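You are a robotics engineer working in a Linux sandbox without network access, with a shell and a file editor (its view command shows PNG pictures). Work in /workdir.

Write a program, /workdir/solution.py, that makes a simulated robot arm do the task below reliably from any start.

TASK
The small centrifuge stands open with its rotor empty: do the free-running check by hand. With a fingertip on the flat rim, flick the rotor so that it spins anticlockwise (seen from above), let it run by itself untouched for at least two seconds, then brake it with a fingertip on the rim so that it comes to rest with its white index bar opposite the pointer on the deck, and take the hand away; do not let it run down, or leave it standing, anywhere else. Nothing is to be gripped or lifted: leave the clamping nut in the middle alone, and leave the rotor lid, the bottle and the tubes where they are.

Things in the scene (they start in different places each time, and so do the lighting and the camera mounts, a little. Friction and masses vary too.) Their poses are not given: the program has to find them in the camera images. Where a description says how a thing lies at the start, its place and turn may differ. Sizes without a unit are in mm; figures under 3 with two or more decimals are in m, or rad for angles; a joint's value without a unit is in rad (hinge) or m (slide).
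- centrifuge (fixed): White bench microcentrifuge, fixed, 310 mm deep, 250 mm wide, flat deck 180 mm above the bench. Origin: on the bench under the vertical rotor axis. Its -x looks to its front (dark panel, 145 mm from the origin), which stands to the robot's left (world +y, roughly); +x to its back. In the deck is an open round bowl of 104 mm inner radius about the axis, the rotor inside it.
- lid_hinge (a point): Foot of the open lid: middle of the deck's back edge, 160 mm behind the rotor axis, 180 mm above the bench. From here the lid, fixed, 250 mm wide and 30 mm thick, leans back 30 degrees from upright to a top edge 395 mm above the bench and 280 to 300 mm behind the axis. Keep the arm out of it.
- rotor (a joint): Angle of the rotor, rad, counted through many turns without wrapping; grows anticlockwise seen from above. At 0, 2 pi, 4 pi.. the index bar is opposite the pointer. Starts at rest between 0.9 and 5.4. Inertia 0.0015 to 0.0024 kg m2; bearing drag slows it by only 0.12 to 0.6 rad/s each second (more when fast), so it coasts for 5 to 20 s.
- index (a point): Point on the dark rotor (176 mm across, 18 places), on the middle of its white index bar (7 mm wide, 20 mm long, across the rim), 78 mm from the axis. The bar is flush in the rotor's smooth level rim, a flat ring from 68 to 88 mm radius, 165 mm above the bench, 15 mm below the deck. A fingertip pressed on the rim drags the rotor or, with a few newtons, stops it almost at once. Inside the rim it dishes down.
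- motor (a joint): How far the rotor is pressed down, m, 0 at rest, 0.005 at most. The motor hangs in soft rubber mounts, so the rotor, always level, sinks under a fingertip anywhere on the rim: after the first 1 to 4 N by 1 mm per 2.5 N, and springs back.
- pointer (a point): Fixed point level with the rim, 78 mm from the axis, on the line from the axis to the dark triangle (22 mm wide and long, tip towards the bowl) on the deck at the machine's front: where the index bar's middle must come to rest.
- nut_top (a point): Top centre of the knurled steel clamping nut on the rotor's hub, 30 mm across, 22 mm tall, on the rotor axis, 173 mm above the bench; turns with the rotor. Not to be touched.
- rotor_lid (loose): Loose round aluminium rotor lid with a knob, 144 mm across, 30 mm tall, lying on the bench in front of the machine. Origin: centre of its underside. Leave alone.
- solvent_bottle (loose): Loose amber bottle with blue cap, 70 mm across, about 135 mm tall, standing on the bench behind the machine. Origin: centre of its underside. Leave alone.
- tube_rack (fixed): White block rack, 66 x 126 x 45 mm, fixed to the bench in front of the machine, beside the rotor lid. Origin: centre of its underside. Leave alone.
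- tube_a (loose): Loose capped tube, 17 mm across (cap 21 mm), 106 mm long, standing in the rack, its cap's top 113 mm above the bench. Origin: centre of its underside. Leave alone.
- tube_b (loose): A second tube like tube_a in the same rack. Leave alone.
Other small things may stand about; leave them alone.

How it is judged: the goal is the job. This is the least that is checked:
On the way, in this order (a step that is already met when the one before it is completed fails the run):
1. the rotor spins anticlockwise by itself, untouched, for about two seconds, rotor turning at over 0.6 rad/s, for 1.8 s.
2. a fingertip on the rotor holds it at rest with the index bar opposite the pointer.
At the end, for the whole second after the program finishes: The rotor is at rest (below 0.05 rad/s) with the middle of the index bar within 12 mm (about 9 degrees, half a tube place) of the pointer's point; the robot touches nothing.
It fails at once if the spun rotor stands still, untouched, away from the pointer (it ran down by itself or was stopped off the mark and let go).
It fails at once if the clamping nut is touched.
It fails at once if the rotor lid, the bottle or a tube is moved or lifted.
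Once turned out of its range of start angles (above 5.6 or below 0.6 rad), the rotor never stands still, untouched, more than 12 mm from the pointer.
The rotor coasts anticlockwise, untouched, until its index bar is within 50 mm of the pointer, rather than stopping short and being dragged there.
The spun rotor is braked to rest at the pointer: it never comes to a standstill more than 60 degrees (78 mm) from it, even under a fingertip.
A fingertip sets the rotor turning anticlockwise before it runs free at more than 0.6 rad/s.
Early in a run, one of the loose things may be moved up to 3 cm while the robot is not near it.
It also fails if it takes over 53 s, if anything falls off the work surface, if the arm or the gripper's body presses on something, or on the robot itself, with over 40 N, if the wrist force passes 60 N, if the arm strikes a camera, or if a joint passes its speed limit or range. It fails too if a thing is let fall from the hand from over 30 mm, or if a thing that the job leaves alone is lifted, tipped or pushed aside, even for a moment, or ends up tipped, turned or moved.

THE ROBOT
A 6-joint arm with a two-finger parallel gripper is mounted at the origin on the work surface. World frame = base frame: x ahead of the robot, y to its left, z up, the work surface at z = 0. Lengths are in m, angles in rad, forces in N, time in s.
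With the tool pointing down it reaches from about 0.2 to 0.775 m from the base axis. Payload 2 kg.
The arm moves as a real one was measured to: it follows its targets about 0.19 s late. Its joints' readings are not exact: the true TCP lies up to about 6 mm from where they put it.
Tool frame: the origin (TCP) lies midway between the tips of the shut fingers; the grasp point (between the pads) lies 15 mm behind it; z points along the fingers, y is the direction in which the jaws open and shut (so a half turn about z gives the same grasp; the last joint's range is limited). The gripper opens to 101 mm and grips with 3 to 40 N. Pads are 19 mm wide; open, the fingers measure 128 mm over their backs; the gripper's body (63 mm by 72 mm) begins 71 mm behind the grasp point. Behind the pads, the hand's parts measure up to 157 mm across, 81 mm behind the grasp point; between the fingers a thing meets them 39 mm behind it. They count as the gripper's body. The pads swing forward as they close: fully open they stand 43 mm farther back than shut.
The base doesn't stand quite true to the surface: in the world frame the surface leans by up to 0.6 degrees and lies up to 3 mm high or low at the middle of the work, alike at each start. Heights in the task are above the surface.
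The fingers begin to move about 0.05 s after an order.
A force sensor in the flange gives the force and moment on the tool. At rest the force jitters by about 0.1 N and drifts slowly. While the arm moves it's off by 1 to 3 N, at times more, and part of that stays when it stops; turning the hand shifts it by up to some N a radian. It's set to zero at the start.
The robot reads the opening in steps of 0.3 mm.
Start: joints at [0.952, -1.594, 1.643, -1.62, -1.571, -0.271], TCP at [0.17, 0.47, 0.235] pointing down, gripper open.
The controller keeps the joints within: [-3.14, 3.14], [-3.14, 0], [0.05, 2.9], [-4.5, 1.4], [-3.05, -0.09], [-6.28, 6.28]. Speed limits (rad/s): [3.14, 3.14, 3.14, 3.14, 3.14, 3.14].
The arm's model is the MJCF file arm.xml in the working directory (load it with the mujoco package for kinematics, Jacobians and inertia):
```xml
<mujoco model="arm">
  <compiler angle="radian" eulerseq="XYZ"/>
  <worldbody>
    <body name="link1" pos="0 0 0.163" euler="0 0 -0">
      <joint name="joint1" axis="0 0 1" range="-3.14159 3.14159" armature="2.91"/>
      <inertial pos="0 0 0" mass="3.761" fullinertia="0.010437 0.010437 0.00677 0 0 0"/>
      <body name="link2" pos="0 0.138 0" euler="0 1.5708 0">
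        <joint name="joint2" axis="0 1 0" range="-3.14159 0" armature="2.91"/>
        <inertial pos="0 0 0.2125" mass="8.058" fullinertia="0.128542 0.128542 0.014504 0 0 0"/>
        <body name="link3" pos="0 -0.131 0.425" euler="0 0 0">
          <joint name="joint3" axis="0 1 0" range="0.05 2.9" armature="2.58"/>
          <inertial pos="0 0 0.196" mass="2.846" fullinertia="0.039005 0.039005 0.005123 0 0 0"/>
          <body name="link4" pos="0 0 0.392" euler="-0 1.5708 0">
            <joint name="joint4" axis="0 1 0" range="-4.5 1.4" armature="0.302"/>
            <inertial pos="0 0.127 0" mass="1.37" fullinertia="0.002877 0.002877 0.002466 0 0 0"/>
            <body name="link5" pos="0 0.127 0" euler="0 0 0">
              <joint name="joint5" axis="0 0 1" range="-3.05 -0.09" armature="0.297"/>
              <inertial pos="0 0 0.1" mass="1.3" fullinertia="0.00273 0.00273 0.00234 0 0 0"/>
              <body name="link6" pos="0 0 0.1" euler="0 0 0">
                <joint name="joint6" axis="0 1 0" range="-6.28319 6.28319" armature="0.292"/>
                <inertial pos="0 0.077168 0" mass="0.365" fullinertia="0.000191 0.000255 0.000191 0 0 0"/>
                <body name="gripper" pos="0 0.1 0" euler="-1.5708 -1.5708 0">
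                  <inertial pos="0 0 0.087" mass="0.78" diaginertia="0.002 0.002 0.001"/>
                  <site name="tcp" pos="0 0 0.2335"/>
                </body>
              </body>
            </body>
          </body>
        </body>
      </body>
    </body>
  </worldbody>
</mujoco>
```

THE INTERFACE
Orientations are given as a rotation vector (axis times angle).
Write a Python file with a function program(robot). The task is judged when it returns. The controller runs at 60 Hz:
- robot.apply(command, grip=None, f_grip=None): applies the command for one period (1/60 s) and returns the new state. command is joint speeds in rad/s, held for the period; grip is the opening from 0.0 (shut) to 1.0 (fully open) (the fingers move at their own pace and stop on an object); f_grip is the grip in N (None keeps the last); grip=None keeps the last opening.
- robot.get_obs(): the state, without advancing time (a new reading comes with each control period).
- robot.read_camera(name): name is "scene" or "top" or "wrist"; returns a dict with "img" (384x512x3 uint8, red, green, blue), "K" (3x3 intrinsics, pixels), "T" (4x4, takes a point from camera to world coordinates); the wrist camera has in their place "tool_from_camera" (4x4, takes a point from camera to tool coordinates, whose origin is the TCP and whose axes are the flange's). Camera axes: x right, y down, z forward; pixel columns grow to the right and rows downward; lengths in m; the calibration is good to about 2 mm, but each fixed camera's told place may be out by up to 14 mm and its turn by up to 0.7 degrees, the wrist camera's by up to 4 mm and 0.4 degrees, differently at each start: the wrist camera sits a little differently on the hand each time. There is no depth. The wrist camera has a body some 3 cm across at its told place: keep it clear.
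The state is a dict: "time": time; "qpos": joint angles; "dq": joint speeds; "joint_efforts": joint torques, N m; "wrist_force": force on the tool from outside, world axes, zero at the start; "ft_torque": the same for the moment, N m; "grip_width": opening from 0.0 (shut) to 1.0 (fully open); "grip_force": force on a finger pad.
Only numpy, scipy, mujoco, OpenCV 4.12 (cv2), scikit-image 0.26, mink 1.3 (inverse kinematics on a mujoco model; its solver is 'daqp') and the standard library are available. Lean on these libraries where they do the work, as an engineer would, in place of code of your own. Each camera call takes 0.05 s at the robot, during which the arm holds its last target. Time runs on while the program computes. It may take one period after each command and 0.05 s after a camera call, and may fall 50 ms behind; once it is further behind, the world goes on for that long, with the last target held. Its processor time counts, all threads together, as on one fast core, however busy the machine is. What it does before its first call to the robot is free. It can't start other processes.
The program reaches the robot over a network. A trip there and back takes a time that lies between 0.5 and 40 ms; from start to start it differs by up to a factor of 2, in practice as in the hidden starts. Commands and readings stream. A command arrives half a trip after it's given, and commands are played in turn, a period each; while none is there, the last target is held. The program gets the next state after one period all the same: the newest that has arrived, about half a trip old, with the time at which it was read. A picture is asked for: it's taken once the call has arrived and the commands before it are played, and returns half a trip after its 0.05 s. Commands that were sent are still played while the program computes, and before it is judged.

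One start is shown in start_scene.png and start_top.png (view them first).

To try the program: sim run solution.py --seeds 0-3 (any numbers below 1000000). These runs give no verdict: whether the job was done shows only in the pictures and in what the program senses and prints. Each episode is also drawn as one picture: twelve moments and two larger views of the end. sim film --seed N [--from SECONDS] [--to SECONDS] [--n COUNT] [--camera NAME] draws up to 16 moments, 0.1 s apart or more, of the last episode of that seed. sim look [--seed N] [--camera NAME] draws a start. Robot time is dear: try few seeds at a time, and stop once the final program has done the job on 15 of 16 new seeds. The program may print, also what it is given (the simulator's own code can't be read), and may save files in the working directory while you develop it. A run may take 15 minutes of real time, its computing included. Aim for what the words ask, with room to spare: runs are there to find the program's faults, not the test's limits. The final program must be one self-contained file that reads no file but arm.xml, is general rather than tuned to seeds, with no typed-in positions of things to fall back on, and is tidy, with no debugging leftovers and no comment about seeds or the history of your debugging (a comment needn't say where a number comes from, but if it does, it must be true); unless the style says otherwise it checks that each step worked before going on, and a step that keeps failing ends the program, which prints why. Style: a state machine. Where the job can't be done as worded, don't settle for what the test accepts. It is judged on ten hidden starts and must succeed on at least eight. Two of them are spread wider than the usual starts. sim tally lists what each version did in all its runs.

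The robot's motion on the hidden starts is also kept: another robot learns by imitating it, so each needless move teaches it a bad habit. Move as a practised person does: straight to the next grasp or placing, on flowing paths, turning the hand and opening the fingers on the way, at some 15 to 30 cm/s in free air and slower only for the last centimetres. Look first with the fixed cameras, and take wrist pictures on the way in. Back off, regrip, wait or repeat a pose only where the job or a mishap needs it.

View /workdir/start_scene.png

View /workdir/start_top.png

```bash
cd /workdir; ls -la; cat arm.xml | head -5; sim --help; sim run --help; sim film --help; sim look --help; nproc
```

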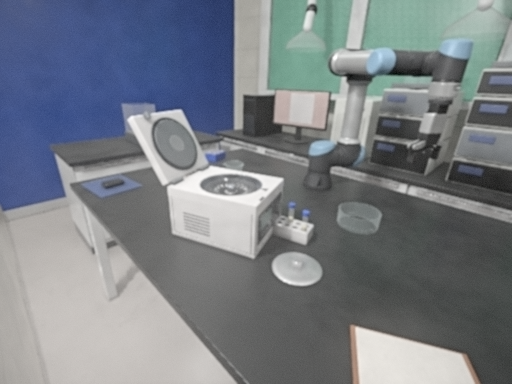

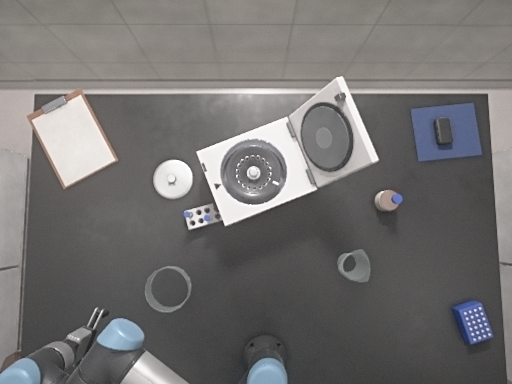

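```text
total 504
drwxr-xr-x  3 agent agent   4096 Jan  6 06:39 .
drwxr-xr-x 23 root  root    4096 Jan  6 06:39 ..
-rw-r--r--  1 agent agent   1909 Jan  1  1970 arm.xml
drwxr-xr-x  2 agent agent   4096 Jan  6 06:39 pics
-rw-r--r--  1 agent agent 253295 Jan  1  1970 start_scene.png
-rw-r--r--  1 agent agent 244173 Jan  1  1970 start_top.png
<mujoco model="arm">
  <compiler angle="radian" eulerseq="XYZ"/>
  <worldbody>
    <body name="link1" pos="0 0 0.163" euler="0 0 -0">
      <joint name="joint1" axis="0 0 1" range="-3.14159 3.14159" armature="2.91"/>
usage: sim [-h] {run,look,film,tally} ...

positional arguments:
  {run,look,film,tally}

options:
  -h, --help            show this help message and exit
usage: sim run [-h] [--seeds SEEDS] [--film] program

positional arguments:
  program

options:
  -h, --help     show this help message and exit
  --seeds SEEDS
  --film
usage: sim film [-h] [--seed SEED] [--from START] [--to STOP] [--n N]
                [--camera CAMERA]

options:
  -h, --help       show this help message and exit
  --seed SEED
  --from START
  --to STOP
  --n N
  --camera CAMERA
usage: sim look [-h] [--seed SEED] [--camera CAMERA]

options:
  -h, --help       show this help message and exit
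  --seed SEED
  --camera CAMERA
4
```

```bash
cd /workdir; mkdir -p d; cat > grab.py <<'E'
import numpy as np, pickle, time, os
def program(robot):
    out={}
    for n in ("top","scene","wrist"):
        out[n]=robot.read_camera(n)
    out['obs']=robot.get_obs()
    k=len(os.listdir('d'))
    pickle.dump(out,open(f'd/s{k}.pkl','wb'))
    print(k,out['obs'])
    for n in ("top","scene","wrist"):
        print({a:np.round(b,4).tolist() for a,b in out[n].items() if a!='img'})
E
sim run grab.py --seeds 0-5; ls d pics; sim tally
```

```text
seed 0: ran (1.45 s)
  peaks (forces smoothed over 0.04 s; joint_speed as a share of its limit): {'wrist_N': 0.02, 'joint_speed': 0.0}
  printed:
    1 {'time': 0.15, 'qpos': array([ 0.951696, -1.5939  ,  1.6434  , -1.6203  , -1.5708  , -0.271308]), 'dq': array([ 1.73718847e-04, -5.20162932e-05, -7.06014674e-04,  8.76289807e-04,
            1.78791399e-04, -6.42978505e-04]), 'joint_efforts': array([ 1.95228992e-02, -2.17847513e+01, -2.24664059e+01, -2.29874069e+00,
            1.96177749e-02,  7.79849744e-03]), 'wrist_force': array([-0.03542245,  0.14344968, -0.10049395]), 'ft_torque': array([ 0.00403139,  0.01056695, -0.00119984]), 'grip_force': 0.0, 'grip_width': 0.99875}
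    {'K': [[352.069, 0.0, 256.7548], [0.0, 352.069, 192.8089], [0.0, 0.0, 1.0]], 'T': [[0.0054, -0.9957, 0.0924, 0.4511], [-1.0, -0.0051, 0.0039, 0.0346], [-0.0034, -0.0924, -0.9957, 1.2817], [0.0, 0.0, 0.0, 1.0]]}
    {'K': [[261.7042, 0.0, 248.173], [0.0, 261.7042, 190.8154], [0.0, 0.0, 1.0]], 'T': [[-0.7162, 0.2831, -0.6379, 1.1531], [0.6978, 0.3058, -0.6478, 0.6532], [0.0117, -0.909, -0.4166, 0.5196], [0.0, 0.0, 0.0, 1.0]]}
    {'K': [[310.0725, 0.0, 261.6258], [0.0, 310.0725, 191.1265], [0.0, 0.0, 1.0]], 'tool_from_camera': [[0.0001, -0.9127, -0.4086, 0.0941], [1.0, 0.0004, -0.0006, 0.0032], [0.0007, -0.4086, 0.9127, -0.1729], [0.0, 0.0, 0.0, 1.0]]}
seed 1: ran (1.45 s)
  peaks (forces smoothed over 0.04 s; joint_speed as a share of its limit): {'wrist_N': 0.02, 'joint_speed': 0.0}
  printed:
    0 {'time': 0.15, 'qpos': array([ 0.951696, -1.5939  ,  1.6434  , -1.6203  , -1.5708  , -0.271296]), 'dq': array([ 5.03303320e-05,  6.60845929e-04, -3.36073999e-04,  5.89645870e-04,
           -7.59180780e-04,  2.30378398e-05]), 'joint_efforts': array([  0.17735468, -21.75750201, -22.52658232,  -2.33532372,
             0.05475638,  -0.04087327]), 'wrist_force': array([ 0.14255521, -0.03584433,  0.02574026]), 'ft_torque': array([0.00011655, 0.00047127, 0.00327515]), 'grip_force': 0.0, 'grip_width': 0.99875}
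    {'K': [[352.069, 0.0, 256.7548], [0.0, 352.069, 192.8089], [0.0, 0.0, 1.0]], 'T': [[0.0145, -0.9952, 0.0963, 0.4407], [-0.9997, -0.0162, -0.0165, 0.0584], [0.018, -0.096, -0.9952, 1.2573], [0.0, 0.0, 0.0, 1.0]]}
    {'K': [[261.7042, 0.0, 248.173], [0.0, 261.7042, 190.8154], [0.0, 0.0, 1.0]], 'T': [[-0.745, 0.3021, -0.5948, 1.1408], [0.6668, 0.3091, -0.6782, 0.6763], [-0.0211, -0.9018, -0.4317, 0.5124], [0.0, 0.0, 0.0, 1.0]]}
    {'K': [[310.0725, 0.0, 261.6258], [0.0, 310.0725, 191.1265], [0.0, 0.0, 1.0]], 'tool_from_camera': [[0.0001, -0.9127, -0.4086, 0.0941], [1.0, 0.0004, -0.0006, 0.0032], [0.0007, -0.4086, 0.9127, -0.1729], [0.0, 0.0, 0.0, 1.0]]}
seed 2: ran (1.45 s)
  peaks (forces smoothed over 0.04 s; joint_speed as a share of its limit): {'wrist_N': 0.02, 'joint_speed': 0.0}
  printed:
    3 {'time': 0.15, 'qpos': array([ 0.951696, -1.5939  ,  1.6434  , -1.6203  , -1.5708  , -0.271308]), 'dq': array([-8.18333795e-05, -1.06888954e-03,  3.75429910e-05,  1.84050141e-03,
           -1.69783817e-03,  1.18150563e-04]), 'joint_efforts': array([ 1.46744667e-01, -2.17768817e+01, -2.25320958e+01, -2.43372701e+00,
           -1.56528968e-02,  6.95053985e-02]), 'wrist_force': array([-0.12389037,  0.02303934,  0.07414904]), 'ft_torque': array([ 0.00470594, -0.00057158, -0.00162865]), 'grip_force': 0.0, 'grip_width': 0.99875}
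    {'K': [[352.069, 0.0, 256.7548], [0.0, 352.069, 192.8089], [0.0, 0.0, 1.0]], 'T': [[0.0013, -0.9957, 0.0927, 0.4455], [-0.9994, 0.0019, 0.0348, 0.0259], [-0.0349, -0.0926, -0.9951, 1.2674], [0.0, 0.0, 0.0, 1.0]]}
    {'K': [[261.7042, 0.0, 248.173], [0.0, 261.7042, 190.8154], [0.0, 0.0, 1.0]], 'T': [[-0.7484, 0.2557, -0.6119, 1.1232], [0.6629, 0.3154, -0.679, 0.6859], [0.0194, -0.9138, -0.4056, 0.5061], [0.0, 0.0, 0.0, 1.0]]}
    {'K': [[310.0725, 0.0, 261.6258], [0.0, 310.0725, 191.1265], [0.0, 0.0, 1.0]], 'tool_from_camera': [[0.0001, -0.9127, -0.4086, 0.0941], [1.0, 0.0004, -0.0006, 0.0032], [0.0007, -0.4086, 0.9127, -0.1729], [0.0, 0.0, 0.0, 1.0]]}
seed 3: ran (1.45 s)
  peaks (forces smoothed over 0.04 s; joint_speed as a share of its limit): {'wrist_N': 0.02, 'joint_speed': 0.0}
  printed:
    2 {'time': 0.15, 'qpos': array([ 0.951696, -1.5939  ,  1.6434  , -1.6203  , -1.5708  , -0.271296]), 'dq': array([ 1.36774385e-04, -7.23243560e-04, -1.43125691e-04,  7.94126451e-04,
           -1.42974118e-03, -9.97753740e-05]), 'joint_efforts': array([ 9.67482714e-02, -2.17554139e+01, -2.24888896e+01, -2.44679390e+00,
           -2.56248311e-02, -8.85901587e-03]), 'wrist_force': array([ 0.04499079, -0.07959923, -0.18230399]), 'ft_torque': array([-0.00457143, -0.00030223, -0.00036653]), 'grip_force': 0.0, 'grip_width': 0.99875}
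    {'K': [[352.069, 0.0, 256.7548], [0.0, 352.069, 192.8089], [0.0, 0.0, 1.0]], 'T': [[0.0153, -0.9985, 0.0525, 0.4733], [-0.9999, -0.0151, 0.0037, 0.0228], [-0.0029, -0.0526, -0.9986, 1.2988], [0.0, 0.0, 0.0, 1.0]]}
    {'K': [[261.7042, 0.0, 248.173], [0.0, 261.7042, 190.8154], [0.0, 0.0, 1.0]], 'T': [[-0.7491, 0.2602, -0.6093, 1.1428], [0.6624, 0.2814, -0.6943, 0.6875], [-0.0092, -0.9236, -0.3831, 0.5075], [0.0, 0.0, 0.0, 1.0]]}
    {'K': [[310.0725, 0.0, 261.6258], [0.0, 310.0725, 191.1265], [0.0, 0.0, 1.0]], 'tool_from_camera': [[0.0001, -0.9127, -0.4086, 0.0941], [1.0, 0.0004, -0.0006, 0.0032], [0.0007, -0.4086, 0.9127, -0.1729], [0.0, 0.0, 0.0, 1.0]]}
seed 4: ran (1.45 s)
  peaks (forces smoothed over 0.04 s; joint_speed as a share of its limit): {'wrist_N': 0.02, 'joint_speed': 0.0}
  printed:
    4 {'time': 0.15, 'qpos': array([ 0.951696, -1.5939  ,  1.6434  , -1.6203  , -1.5708  , -0.271296]), 'dq': array([-0.00063501, -0.00025151, -0.00047487,  0.00061698, -0.00040581,
           -0.00052448]), 'joint_efforts': array([  0.17710259, -21.72649561, -22.5661405 ,  -2.33492701,
             0.03184188,   0.05772437]), 'wrist_force': array([ 0.16189387, -0.05291033,  0.22304108]), 'ft_torque': array([ 0.00281394, -0.00056542,  0.00325473]), 'grip_force': 0.0, 'grip_width': 0.99875}
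    {'K': [[352.069, 0.0, 256.7548], [0.0, 352.069, 192.8089], [0.0, 0.0, 1.0]], 'T': [[-0.0325, -0.9953, 0.0913, 0.4589], [-0.9995, 0.0329, 0.0032, 0.028], [-0.0062, -0.0911, -0.9958, 1.2776], [0.0, 0.0, 0.0, 1.0]]}
    {'K': [[261.7042, 0.0, 248.173], [0.0, 261.7042, 190.8154], [0.0, 0.0, 1.0]], 'T': [[-0.7182, 0.239, -0.6535, 1.1654], [0.6956, 0.2747, -0.6639, 0.6757], [0.0209, -0.9314, -0.3635, 0.5087], [0.0, 0.0, 0.0, 1.0]]}
    {'K': [[310.0725, 0.0, 261.6258], [0.0, 310.0725, 191.1265], [0.0, 0.0, 1.0]], 'tool_from_camera': [[0.0001, -0.9127, -0.4086, 0.0941], [1.0, 0.0004, -0.0006, 0.0032], [0.0007, -0.4086, 0.9127, -0.1729], [0.0, 0.0, 0.0, 1.0]]}
seed 5: ran (1.45 s)
  peaks (forces smoothed over 0.04 s; joint_speed as a share of its limit): {'wrist_N': 0.02, 'joint_speed': 0.0}
  printed:
    5 {'time': 0.15, 'qpos': array([ 0.951708, -1.5939  ,  1.6434  , -1.6203  , -1.5708  , -0.271296]), 'dq': array([ 4.08179015e-04,  1.06847139e-03,  7.31194474e-05,  5.90292556e-04,
           -5.16590739e-04, -6.02899536e-04]), 'joint_efforts': array([  0.04177844, -21.72719584, -22.52985282,  -2.35435294,
            -0.1053503 ,   0.03902071]), 'wrist_force': array([-0.26958408, -0.26336613,  0.15287626]), 'ft_torque': array([ 0.002522  ,  0.00843908, -0.00592757]), 'grip_force': 0.0, 'grip_width': 0.99875}
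    {'K': [[352.069, 0.0, 256.7548], [0.0, 352.069, 192.8089], [0.0, 0.0, 1.0]], 'T': [[-0.0123, -0.9964, 0.0844, 0.4485], [-0.9999, 0.012, -0.0047, 0.0348], [0.0037, -0.0844, -0.9964, 1.2876], [0.0, 0.0, 0.0, 1.0]]}
    {'K': [[261.7042, 0.0, 248.173], [0.0, 261.7042, 190.8154], [0.0, 0.0, 1.0]], 'T': [[-0.7407, 0.2563, -0.6211, 1.1692], [0.6719, 0.2788, -0.6862, 0.6795], [-0.0027, -0.9255, -0.3787, 0.513], [0.0, 0.0, 0.0, 1.0]]}
    {'K': [[310.0725, 0.0, 261.6258], [0.0, 310.0725, 191.1265], [0.0, 0.0, 1.0]], 'tool_from_camera': [[0.0001, -0.9127, -0.4086, 0.0941], [1.0, 0.0004, -0.0006, 0.0032], [0.0007, -0.4086, 0.9127, -0.1729], [0.0, 0.0, 0.0, 1.0]]}
6 run
d:
s0.pkl
s1.pkl
s2.pkl
s3.pkl
s4.pkl
s5.pkl

pics:
version 1, grab.py: 6 runs, on seeds 0-5; peak wrist force 0 N, highest fall 0 mm, largest shift of a thing to be left alone 0 mm
The program as it stands hasn't run.
```

```bash
cd /workdir; cat > v.py <<'E'
import pickle,cv2,numpy as np
D=[pickle.load(open(f'd/s{k}.pkl','rb')) for k in range(6)]
def mos(ims,n): return np.vstack([np.hstack(ims[i:i+n]) for i in range(0,len(ims),n)])[:,:,::-1]
cv2.imwrite('a.png',mos([d['top']['img'] for d in D],3))
cv2.imwrite('b.png',mos([cv2.resize(d['top']['img'][90:250,170:350],None,fx=3.5,fy=3.5,interpolation=cv2.INTER_CUBIC) for d in D],3))
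cv2.imwrite('c.png',mos([d['scene']['img'] for d in D[:3]]+[d['wrist']['img'] for d in D[:3]],3))
E
python3 v.py
```

View /workdir/a.png

View /workdir/b.png

View /workdir/c.png

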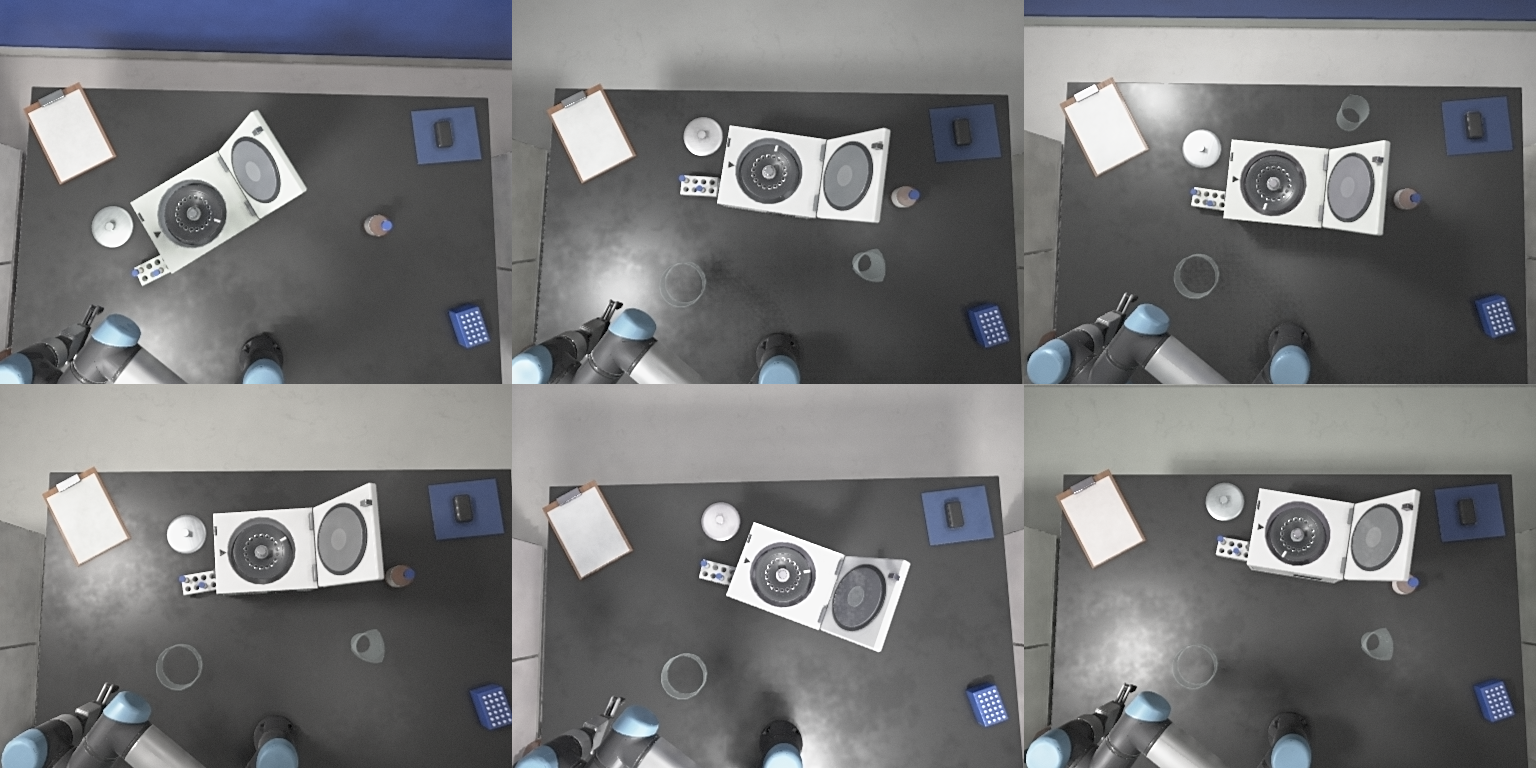

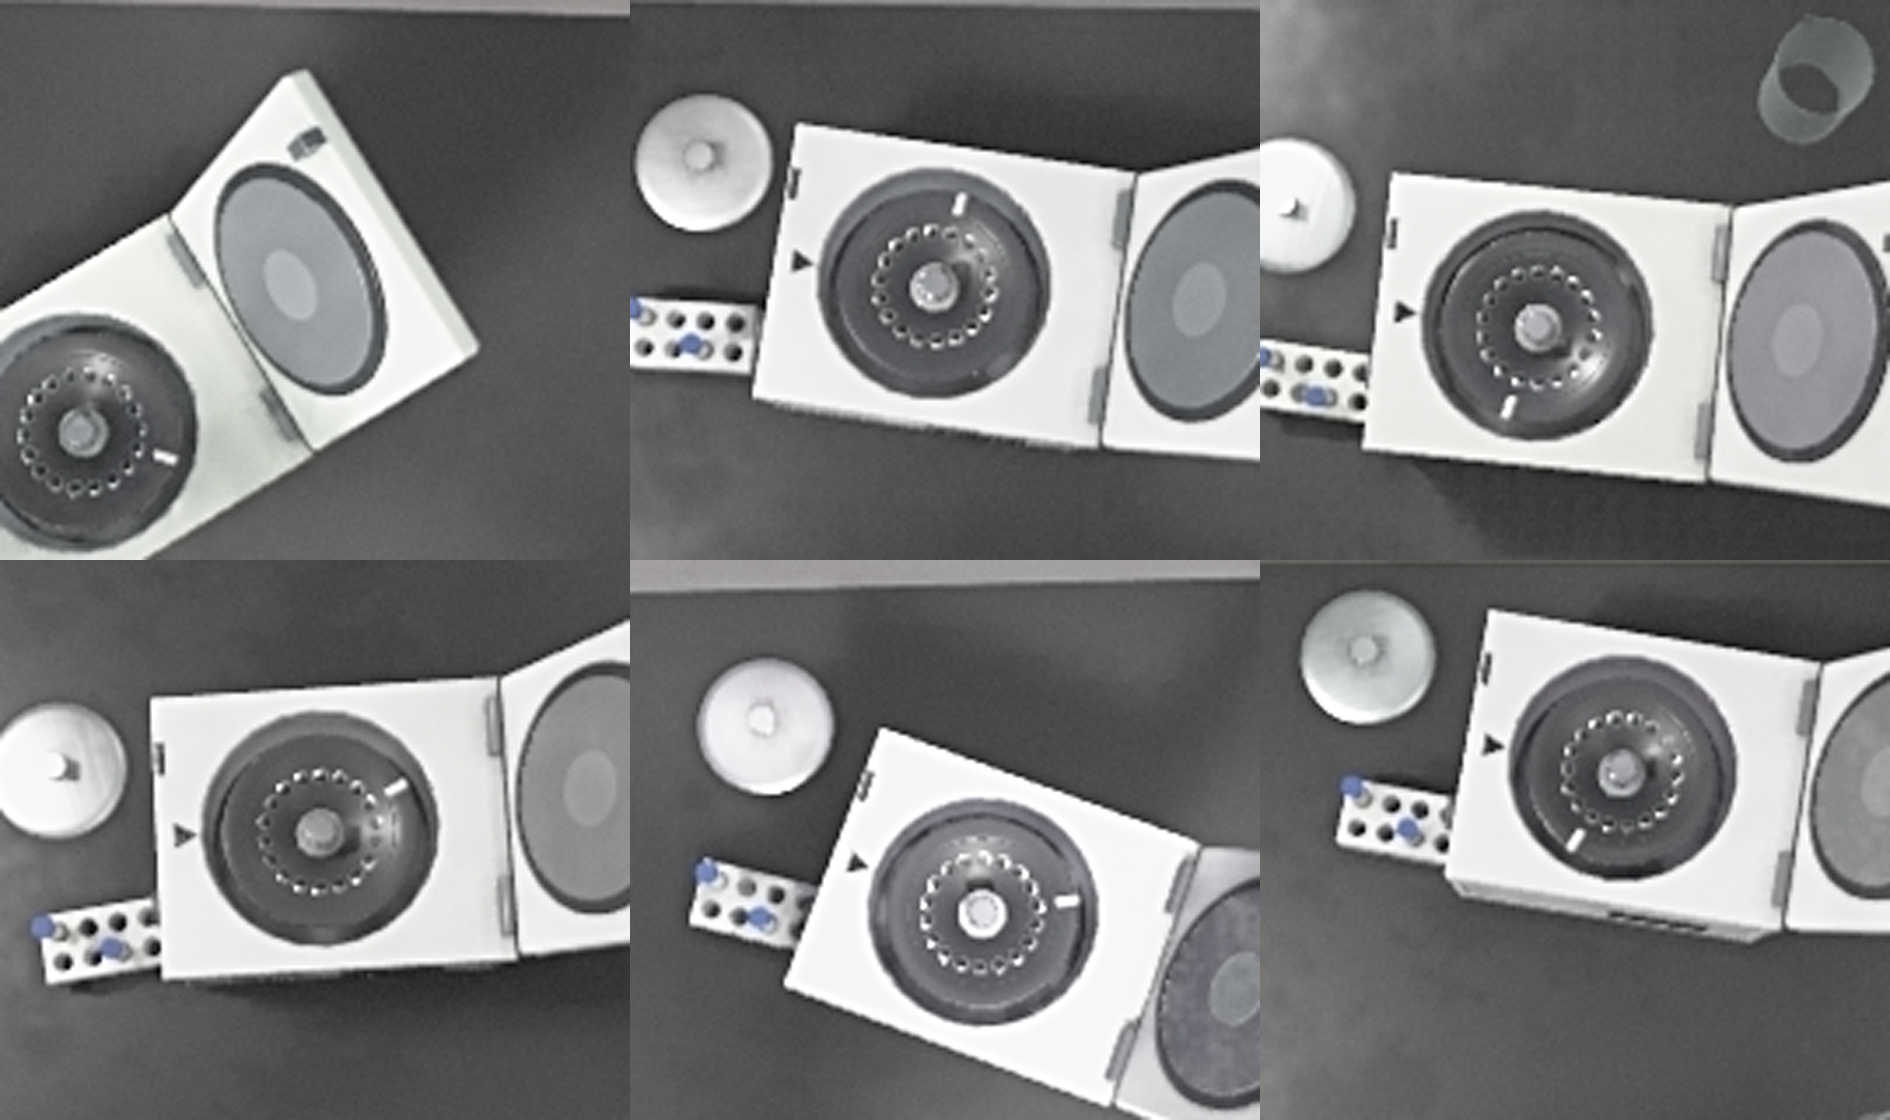

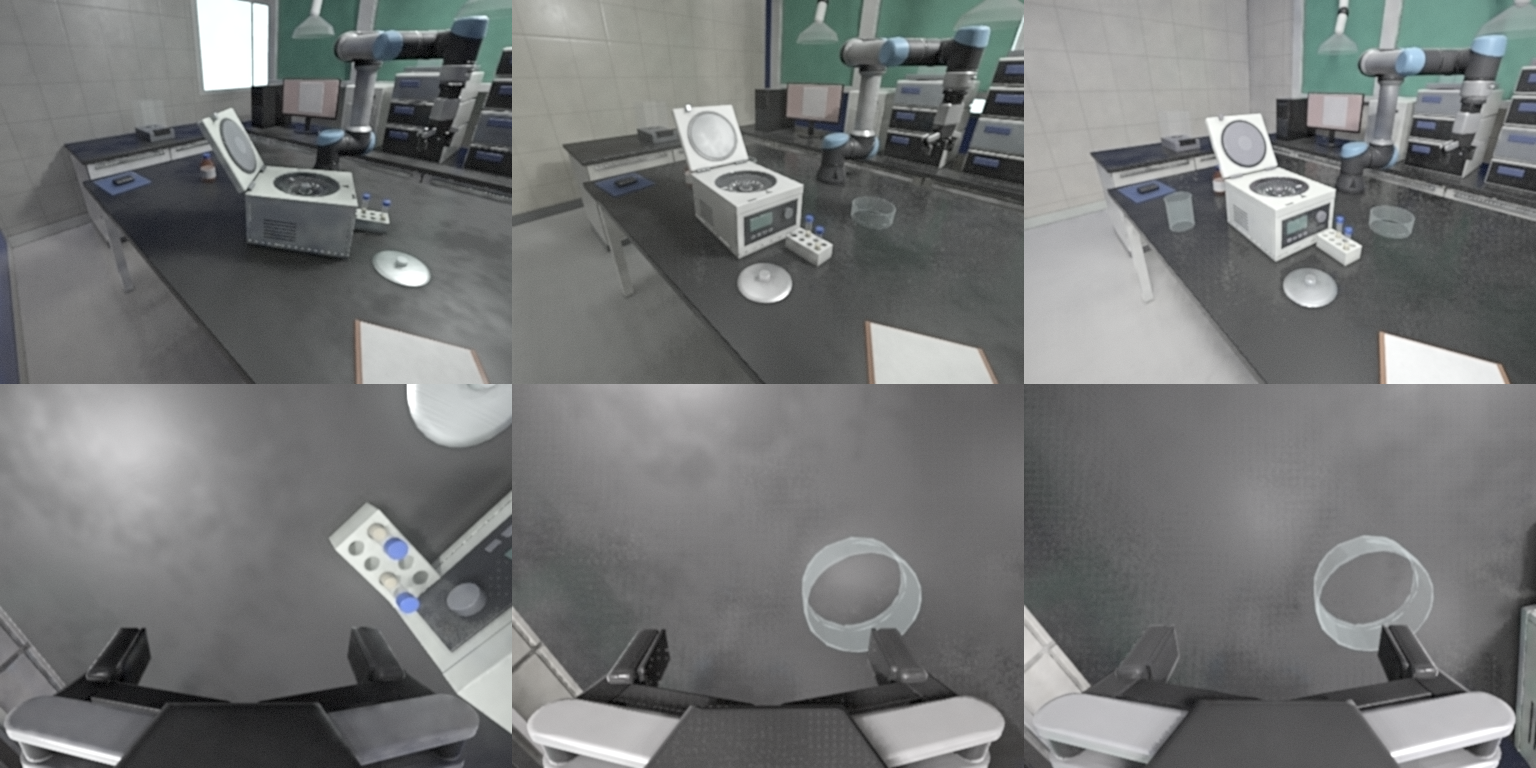

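```bash
cd /workdir; cat > per.py <<'E'
import cv2, numpy as np
from scipy.optimize import least_squares
from scipy.ndimage import gaussian_filter1d
DECK_Z=0.180; RIM_DROP=0.015; BOWL_R=0.104; RIM_R=0.078
def wrap(a): return (a+np.pi)%(2*np.pi)-np.pi
class View:
    def __init__(s,img,K,T):
        s.grey=cv2.cvtColor(img,cv2.COLOR_RGB2GRAY).astype(np.float32); s.K=np.asarray(K); s.T=np.asarray(T)
    def pixels(s,p):
        c=(p-s.T[:3,3])@s.T[:3,:3]@s.K.T
        return (c[...,:2]/np.maximum(c[...,2:],1e-6)).astype(np.float32)
    def sample(s,p):
        return cv2.remap(s.grey,s.pixels(p),None,cv2.INTER_LINEAR,borderMode=cv2.BORDER_CONSTANT,borderValue=np.nan)
def polar(c,r,a):
    a=np.asarray(a)[:,None]; r=np.asarray(r)[None,:]
    return c+np.stack([r*np.cos(a),r*np.sin(a),0*r*a],-1)
def search_bowl(v):
    st=0.004
    x,y=np.meshgrid(np.arange(0.1,0.95,st),np.arange(-0.55,0.55,st),indexing='ij')
    P=np.stack([x,y,np.full_like(x,DECK_Z)],-1)
    g=np.nan_to_num(v.sample(P))
    k=np.arange(-32,33)*st; r=np.hypot(*np.meshgrid(k,k))
    ins=((r>0.07)&(r<0.098)).astype(np.float32); out=((r>0.108)&(r<0.122)).astype(np.float32)
    sc=cv2.filter2D(g,-1,out/out.sum()-ins/ins.sum())
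    i=np.unravel_index(sc.argmax(),sc.shape)
    return P[i],sc[i]
def fit_bowl(v,c,reach,free_z):
    a=np.arange(0,2*np.pi,np.radians(3))
    for w in reach:
        r=BOWL_R+np.arange(-w,w,0.0005)
        g=v.sample(polar(c,r,a))
        d=gaussian_filter1d(g,2.5,axis=1,order=1)
        d=np.nan_to_num(d)
        j=d.argmax(1); s=d.max(1)
        ok=(s>0.4*np.percentile(s,85))&(j>2)&(j<len(r)-3)
        pts=polar(c,r,a)[np.arange(len(a)),j][ok]
        o=v.T[:3,3]; ray=(pts-o)/(pts-o)[:,2:]
        def res(p):
            z=p[2] if free_z else c[2]
            return np.linalg.norm((o+ray*(z-o[2]))[:,:2]-p[:2],axis=1)-BOWL_R
        f=least_squares(res,c if free_z else c[:2],loss='cauchy',f_scale=0.001)
        c=f.x if free_z else np.r_[f.x,c[2]]
    return c,(np.abs(f.fun)<0.0015).sum()/len(a),np.median(np.abs(f.fun))
A=np.radians(np.arange(0,360,0.5))
def peak(prof,side):
    p=gaussian_filter1d(prof,2,mode='wrap')
    s=np.nan_to_num(p-np.maximum(np.roll(p,side),np.roll(p,-side)))
    i=s.argmax(); k=np.arange(i-side,i+side+1); w=prof[k%len(A)]
    w=np.clip(w-(p[i]-0.6*s[i]),0,None)
    return np.nansum(w*k)/np.nansum(w)*A[1],s[i]
def find_pointer(v,c):
    return peak(-v.sample(polar(c,np.linspace(0.114,0.126,7),A)).mean(1),18)
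def find_bar(v,c):
    return peak(v.sample(polar(c-[0,0,RIM_DROP],np.linspace(0.072,0.084,7),A)).min(1),12)
if __name__=='__main__':
    import pickle,time,mujoco
    for k in range(6):
        d=pickle.load(open(f'd/s{k}.pkl','rb')); t=time.time()
        v=View(**d['top']); c,s=search_bowl(v); c2=fit_bowl(v,c,(0.012,0.008),False)
        print(c,s,c2,find_pointer(v,c2[0]),find_bar(v,c2[0]),time.time()-t)
    m=mujoco.MjModel.from_xml_path('arm.xml');dd=mujoco.MjData(m);dd.qpos[:]=d['obs']['qpos'];mujoco.mj_forward(m,dd);print(dd.site_xpos,dd.site_xmat.reshape(3,3).round(2))
E
python3 per.py
```

```text
[0.48  0.234 0.18 ] 125.67516 (array([0.48037132, 0.23797732, 0.18      ]), np.float64(0.875), np.float64(0.0004909831813245877)) (np.float64(2.132092168432577), np.float32(119.34925)) (np.float64(4.441479985803198), np.float32(144.61224)) 0.030985355377197266
[0.624 0.038 0.18 ] 139.70505 (array([0.62459839, 0.03975704, 0.18      ]), np.float64(0.6166666666666667), np.float64(0.0013076290692741327)) (np.float64(1.4222253555052569), np.float32(147.43134)) (np.float64(5.996560525517043), np.float32(143.92725)) 0.028792381286621094
[0.564 0.054 0.18 ] 142.13203 (array([0.5639875 , 0.05369617, 0.18      ]), np.float64(0.5833333333333334), np.float64(0.0010676046919788698)) (np.float64(1.4814884964710238), np.float32(163.59291)) (np.float64(2.81823226987713), np.float32(145.50865)) 0.0219113826751709
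[0.632 0.05  0.18 ] 139.1893 (array([0.63297555, 0.0511372 , 0.18      ]), np.float64(0.44166666666666665), np.float64(0.001926499830380131)) (np.float64(1.6417839669432375), np.float32(134.12555)) (np.float64(5.2032730706147), np.float32(144.75409)) 0.027571439743041992
[ 0.568 -0.014  0.18 ] 135.83614 (array([ 0.56651808, -0.0115093 ,  0.18      ]), np.float64(0.5666666666666667), np.float64(0.0010652933308565801)) (np.float64(1.1729770294348343), np.float32(157.32596)) (np.float64(4.826718186651845), np.float32(138.68591)) 0.025696516036987305
[ 0.68  -0.026  0.18 ] 145.60019 (array([ 0.68290225, -0.0246159 ,  0.18      ]), np.float64(0.9916666666666667), np.float64(0.0004634514711335941)) (np.float64(1.3946952935437478), np.float32(168.5202)) (np.float64(2.544299558659124), np.float32(154.72684)) 0.02102828025817871
[[0.17039938 0.47006007 0.23498873]] [[ 0.34  0.94  0.  ]
 [ 0.94 -0.34 -0.  ]
 [-0.    0.   -1.  ]]
```

```bash
cd /workdir; mkdir -p L; cat > armlib.py <<'E'
import mujoco, mink
from scipy.spatial.transform import Rotation
DT=1/60
def down(h):
    c,s=np.cos(h),np.sin(h)
    return np.array([[c,s,0],[s,-c,0],[0,0,-1.]])
class Arm:
    def __init__(s,robot):
        s.robot=robot
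        m=mujoco.MjModel.from_xml_path('arm.xml')
        s.cfg=mink.Configuration(m); s.fkc=mink.Configuration(m)
        s.task=mink.FrameTask('tcp','site',1.0,1.0)
        s.obs=robot.get_obs(); s.cfg.update(s.obs['qpos']); s.log=[]
        T=s.fk(s.obs['qpos']); s.p=T[:3,3]; s.h=np.arctan2(T[1,0],T[0,0])
    def fk(s,q):
        s.fkc.update(q); return s.fkc.get_transform_frame_to_world('tcp','site').as_matrix()
    def step(s,p,h=None,grip=None):
        s.p=np.array(p); s.h=s.h if h is None else h
        s.task.set_target(mink.SE3.from_rotation_and_translation(mink.SO3.from_matrix(down(s.h)),s.p))
        q0=s.cfg.q.copy()
        for _ in range(2):
            s.cfg.integrate_inplace(mink.solve_ik(s.cfg,[s.task],DT,'daqp',damping=1e-9),DT)
        s.obs=s.robot.apply((s.cfg.q-q0)/DT,grip=grip)
        s.log.append(dict(s.obs,cmd=s.p.copy(),qc=s.cfg.q.copy(),tcp=s.fk(s.obs['qpos'])[:3,3]))
E
cat > ex1_body.py <<'E'
import pickle
def program(robot):
    a=Arm(robot); pics=[]
    def pic():
        t0=a.obs['time']; c=robot.read_camera('wrist'); o=robot.get_obs(); a.obs=o
        pics.append(dict(c,t0=t0,obs=o,T=a.fk(o['qpos'])@c['tool_from_camera'],n=len(a.log)))
        return View(c['img'],c['K'],pics[-1]['T'])
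    def move(p,h,T,grip=None):
        p0,h0=a.p.copy(),a.h; n=int(T/DT)
        for i in range(1,n+1):
            u=i/n; u=u**3*(10-15*u+6*u*u); a.step(p0+(p-p0)*u,h0+(h-h0)*u,grip)
    def hold(T):
        for i in range(int(T/DT)): a.step(a.p)
    v=View(**robot.read_camera('top')); c,_=search_bowl(v); c=fit_bowl(v,c,(0.012,0.008),False)[0]
    ptr=find_pointer(v,c)[0]; bar=find_bar(v,c)[0]; print(c,ptr,bar)
    f=ptr+np.pi/2; h=wrap(f+np.pi+np.radians(60))
    at=lambda an,z: np.array([c[0]+RIM_R*np.cos(an),c[1]+RIM_R*np.sin(an),z])
    move(at(f,0.235),h,2.5,0.0); hold(0.6)
    v=pic(); r=fit_bowl(v,c,(0.025,0.012,0.005),True); c=r[0]; print(r,find_pointer(v,c),find_bar(v,c))
    move(at(f,c[2]-0.003),h,0.7); hold(0.6)
    v=pic(); r=fit_bowl(v,c,(0.012,0.005),True); c=r[0]; print(r,find_pointer(v,c),find_bar(v,c))
    f0=np.mean([l['wrist_force'] for l in a.log[-10:]],0)
    while a.obs['wrist_force'][2]-f0[2]<1.0 and a.p[2]>c[2]-0.03: a.step(a.p-[0,0,0.008*DT])
    zc=a.log[-1]['tcp'][2]; print('contact',zc,c[2]-0.015)
    hold(0.6); pic()
    z0=a.p[2]; print(z0,a.obs['wrist_force']-f0)
    W=3.5; an=f; Ta=0.35; Tc=0.15; Td=0.3
    for i in range(1,int((Ta+Tc+Td)/DT)+1):
        t=i*DT
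        w=W*(np.sin(np.pi/2*t/Ta)**2 if t<Ta else 1 if t<Ta+Tc else np.cos(np.pi/2*(t-Ta-Tc)/Td)**2)
        an+=w*DT; u=np.clip((t-Ta-0.03)/0.3,0,1)
        a.step(at(an,z0+0.012*np.sin(np.pi/2*u)**2))
    hold(0.3)
    move(at(f,zc+0.006),h,0.7); hold(0.5)
    for i in range(50):
        pic()
        if i>25: hold(0.2)
    pickle.dump((a.log,pics,c,ptr,bar),open('L/ex1_%d.pkl'%int(c[0]*1000),'wb'))
E
(sed '/^if __name__/,$d' per.py; cat armlib.py ex1_body.py) > ex1.py; sim run ex1.py --seeds 0-1; ls L pics
```

```text
seed 0: ran (16.85 s, 0.05 s of it while the program computed)
  peaks (forces smoothed over 0.04 s; joint_speed as a share of its limit): {'wrist_N': 1.11, 'joint_speed': 0.29}
  printed:
    [0.62459839 0.03975704 0.18      ] 1.4222253555052569 5.996560525517043
    (array([0.62171714, 0.04215056, 0.18681023]), np.float64(0.5583333333333333), np.float64(0.0008470819560966597)) (np.float64(3.4238750368844757), np.float32(28.733883)) (np.float64(5.965762332188533), np.float32(116.80737))
    (array([0.61992371, 0.0411969 , 0.18448627]), np.float64(0.38333333333333336), np.float64(0.0005028291820209224)) (np.float64(3.2838929391234912), np.float32(107.59948)) (np.float64(5.972998466344363), np.float32(110.678055))
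    contact 0.1799458032352124 0.1694862686662857
    0.17847690062981664 [-0.32170279 -0.32861651  0.64722542]
seed 1: ran (16.47 s)
  peaks (forces smoothed over 0.04 s; joint_speed as a share of its limit): {'wrist_N': 1.1, 'joint_speed': 0.29}
  printed:
    [0.48037132 0.23797732 0.18      ] 2.132092168432577 4.441479985803198
    (array([0.48716701, 0.2246363 , 0.18738245]), np.float64(0.525), np.float64(0.0008677277135943212)) (np.float64(3.926450098335719), np.float32(74.07939)) (np.float64(4.447923301793929), np.float32(97.49188))
    (array([0.48586748, 0.22230369, 0.18371116]), np.float64(0.35), np.float64(0.0006046696652831363)) (np.float64(3.92911015302789), np.float32(118.33633)) (np.float64(4.471470363478451), np.float32(86.36317))
    contact 0.1829922023086327 0.16871116223417043
    0.18158244550248506 [0.4508133  0.03356073 1.25764503]
seed 0 drawn, picture: /workdir/pics/film_8_0.png
seed 1 drawn, picture: /workdir/pics/film_8_1.png
2 run
L:
ex1_485.pkl
ex1_619.pkl

pics:
film_8_0.png
film_8_1.png
```

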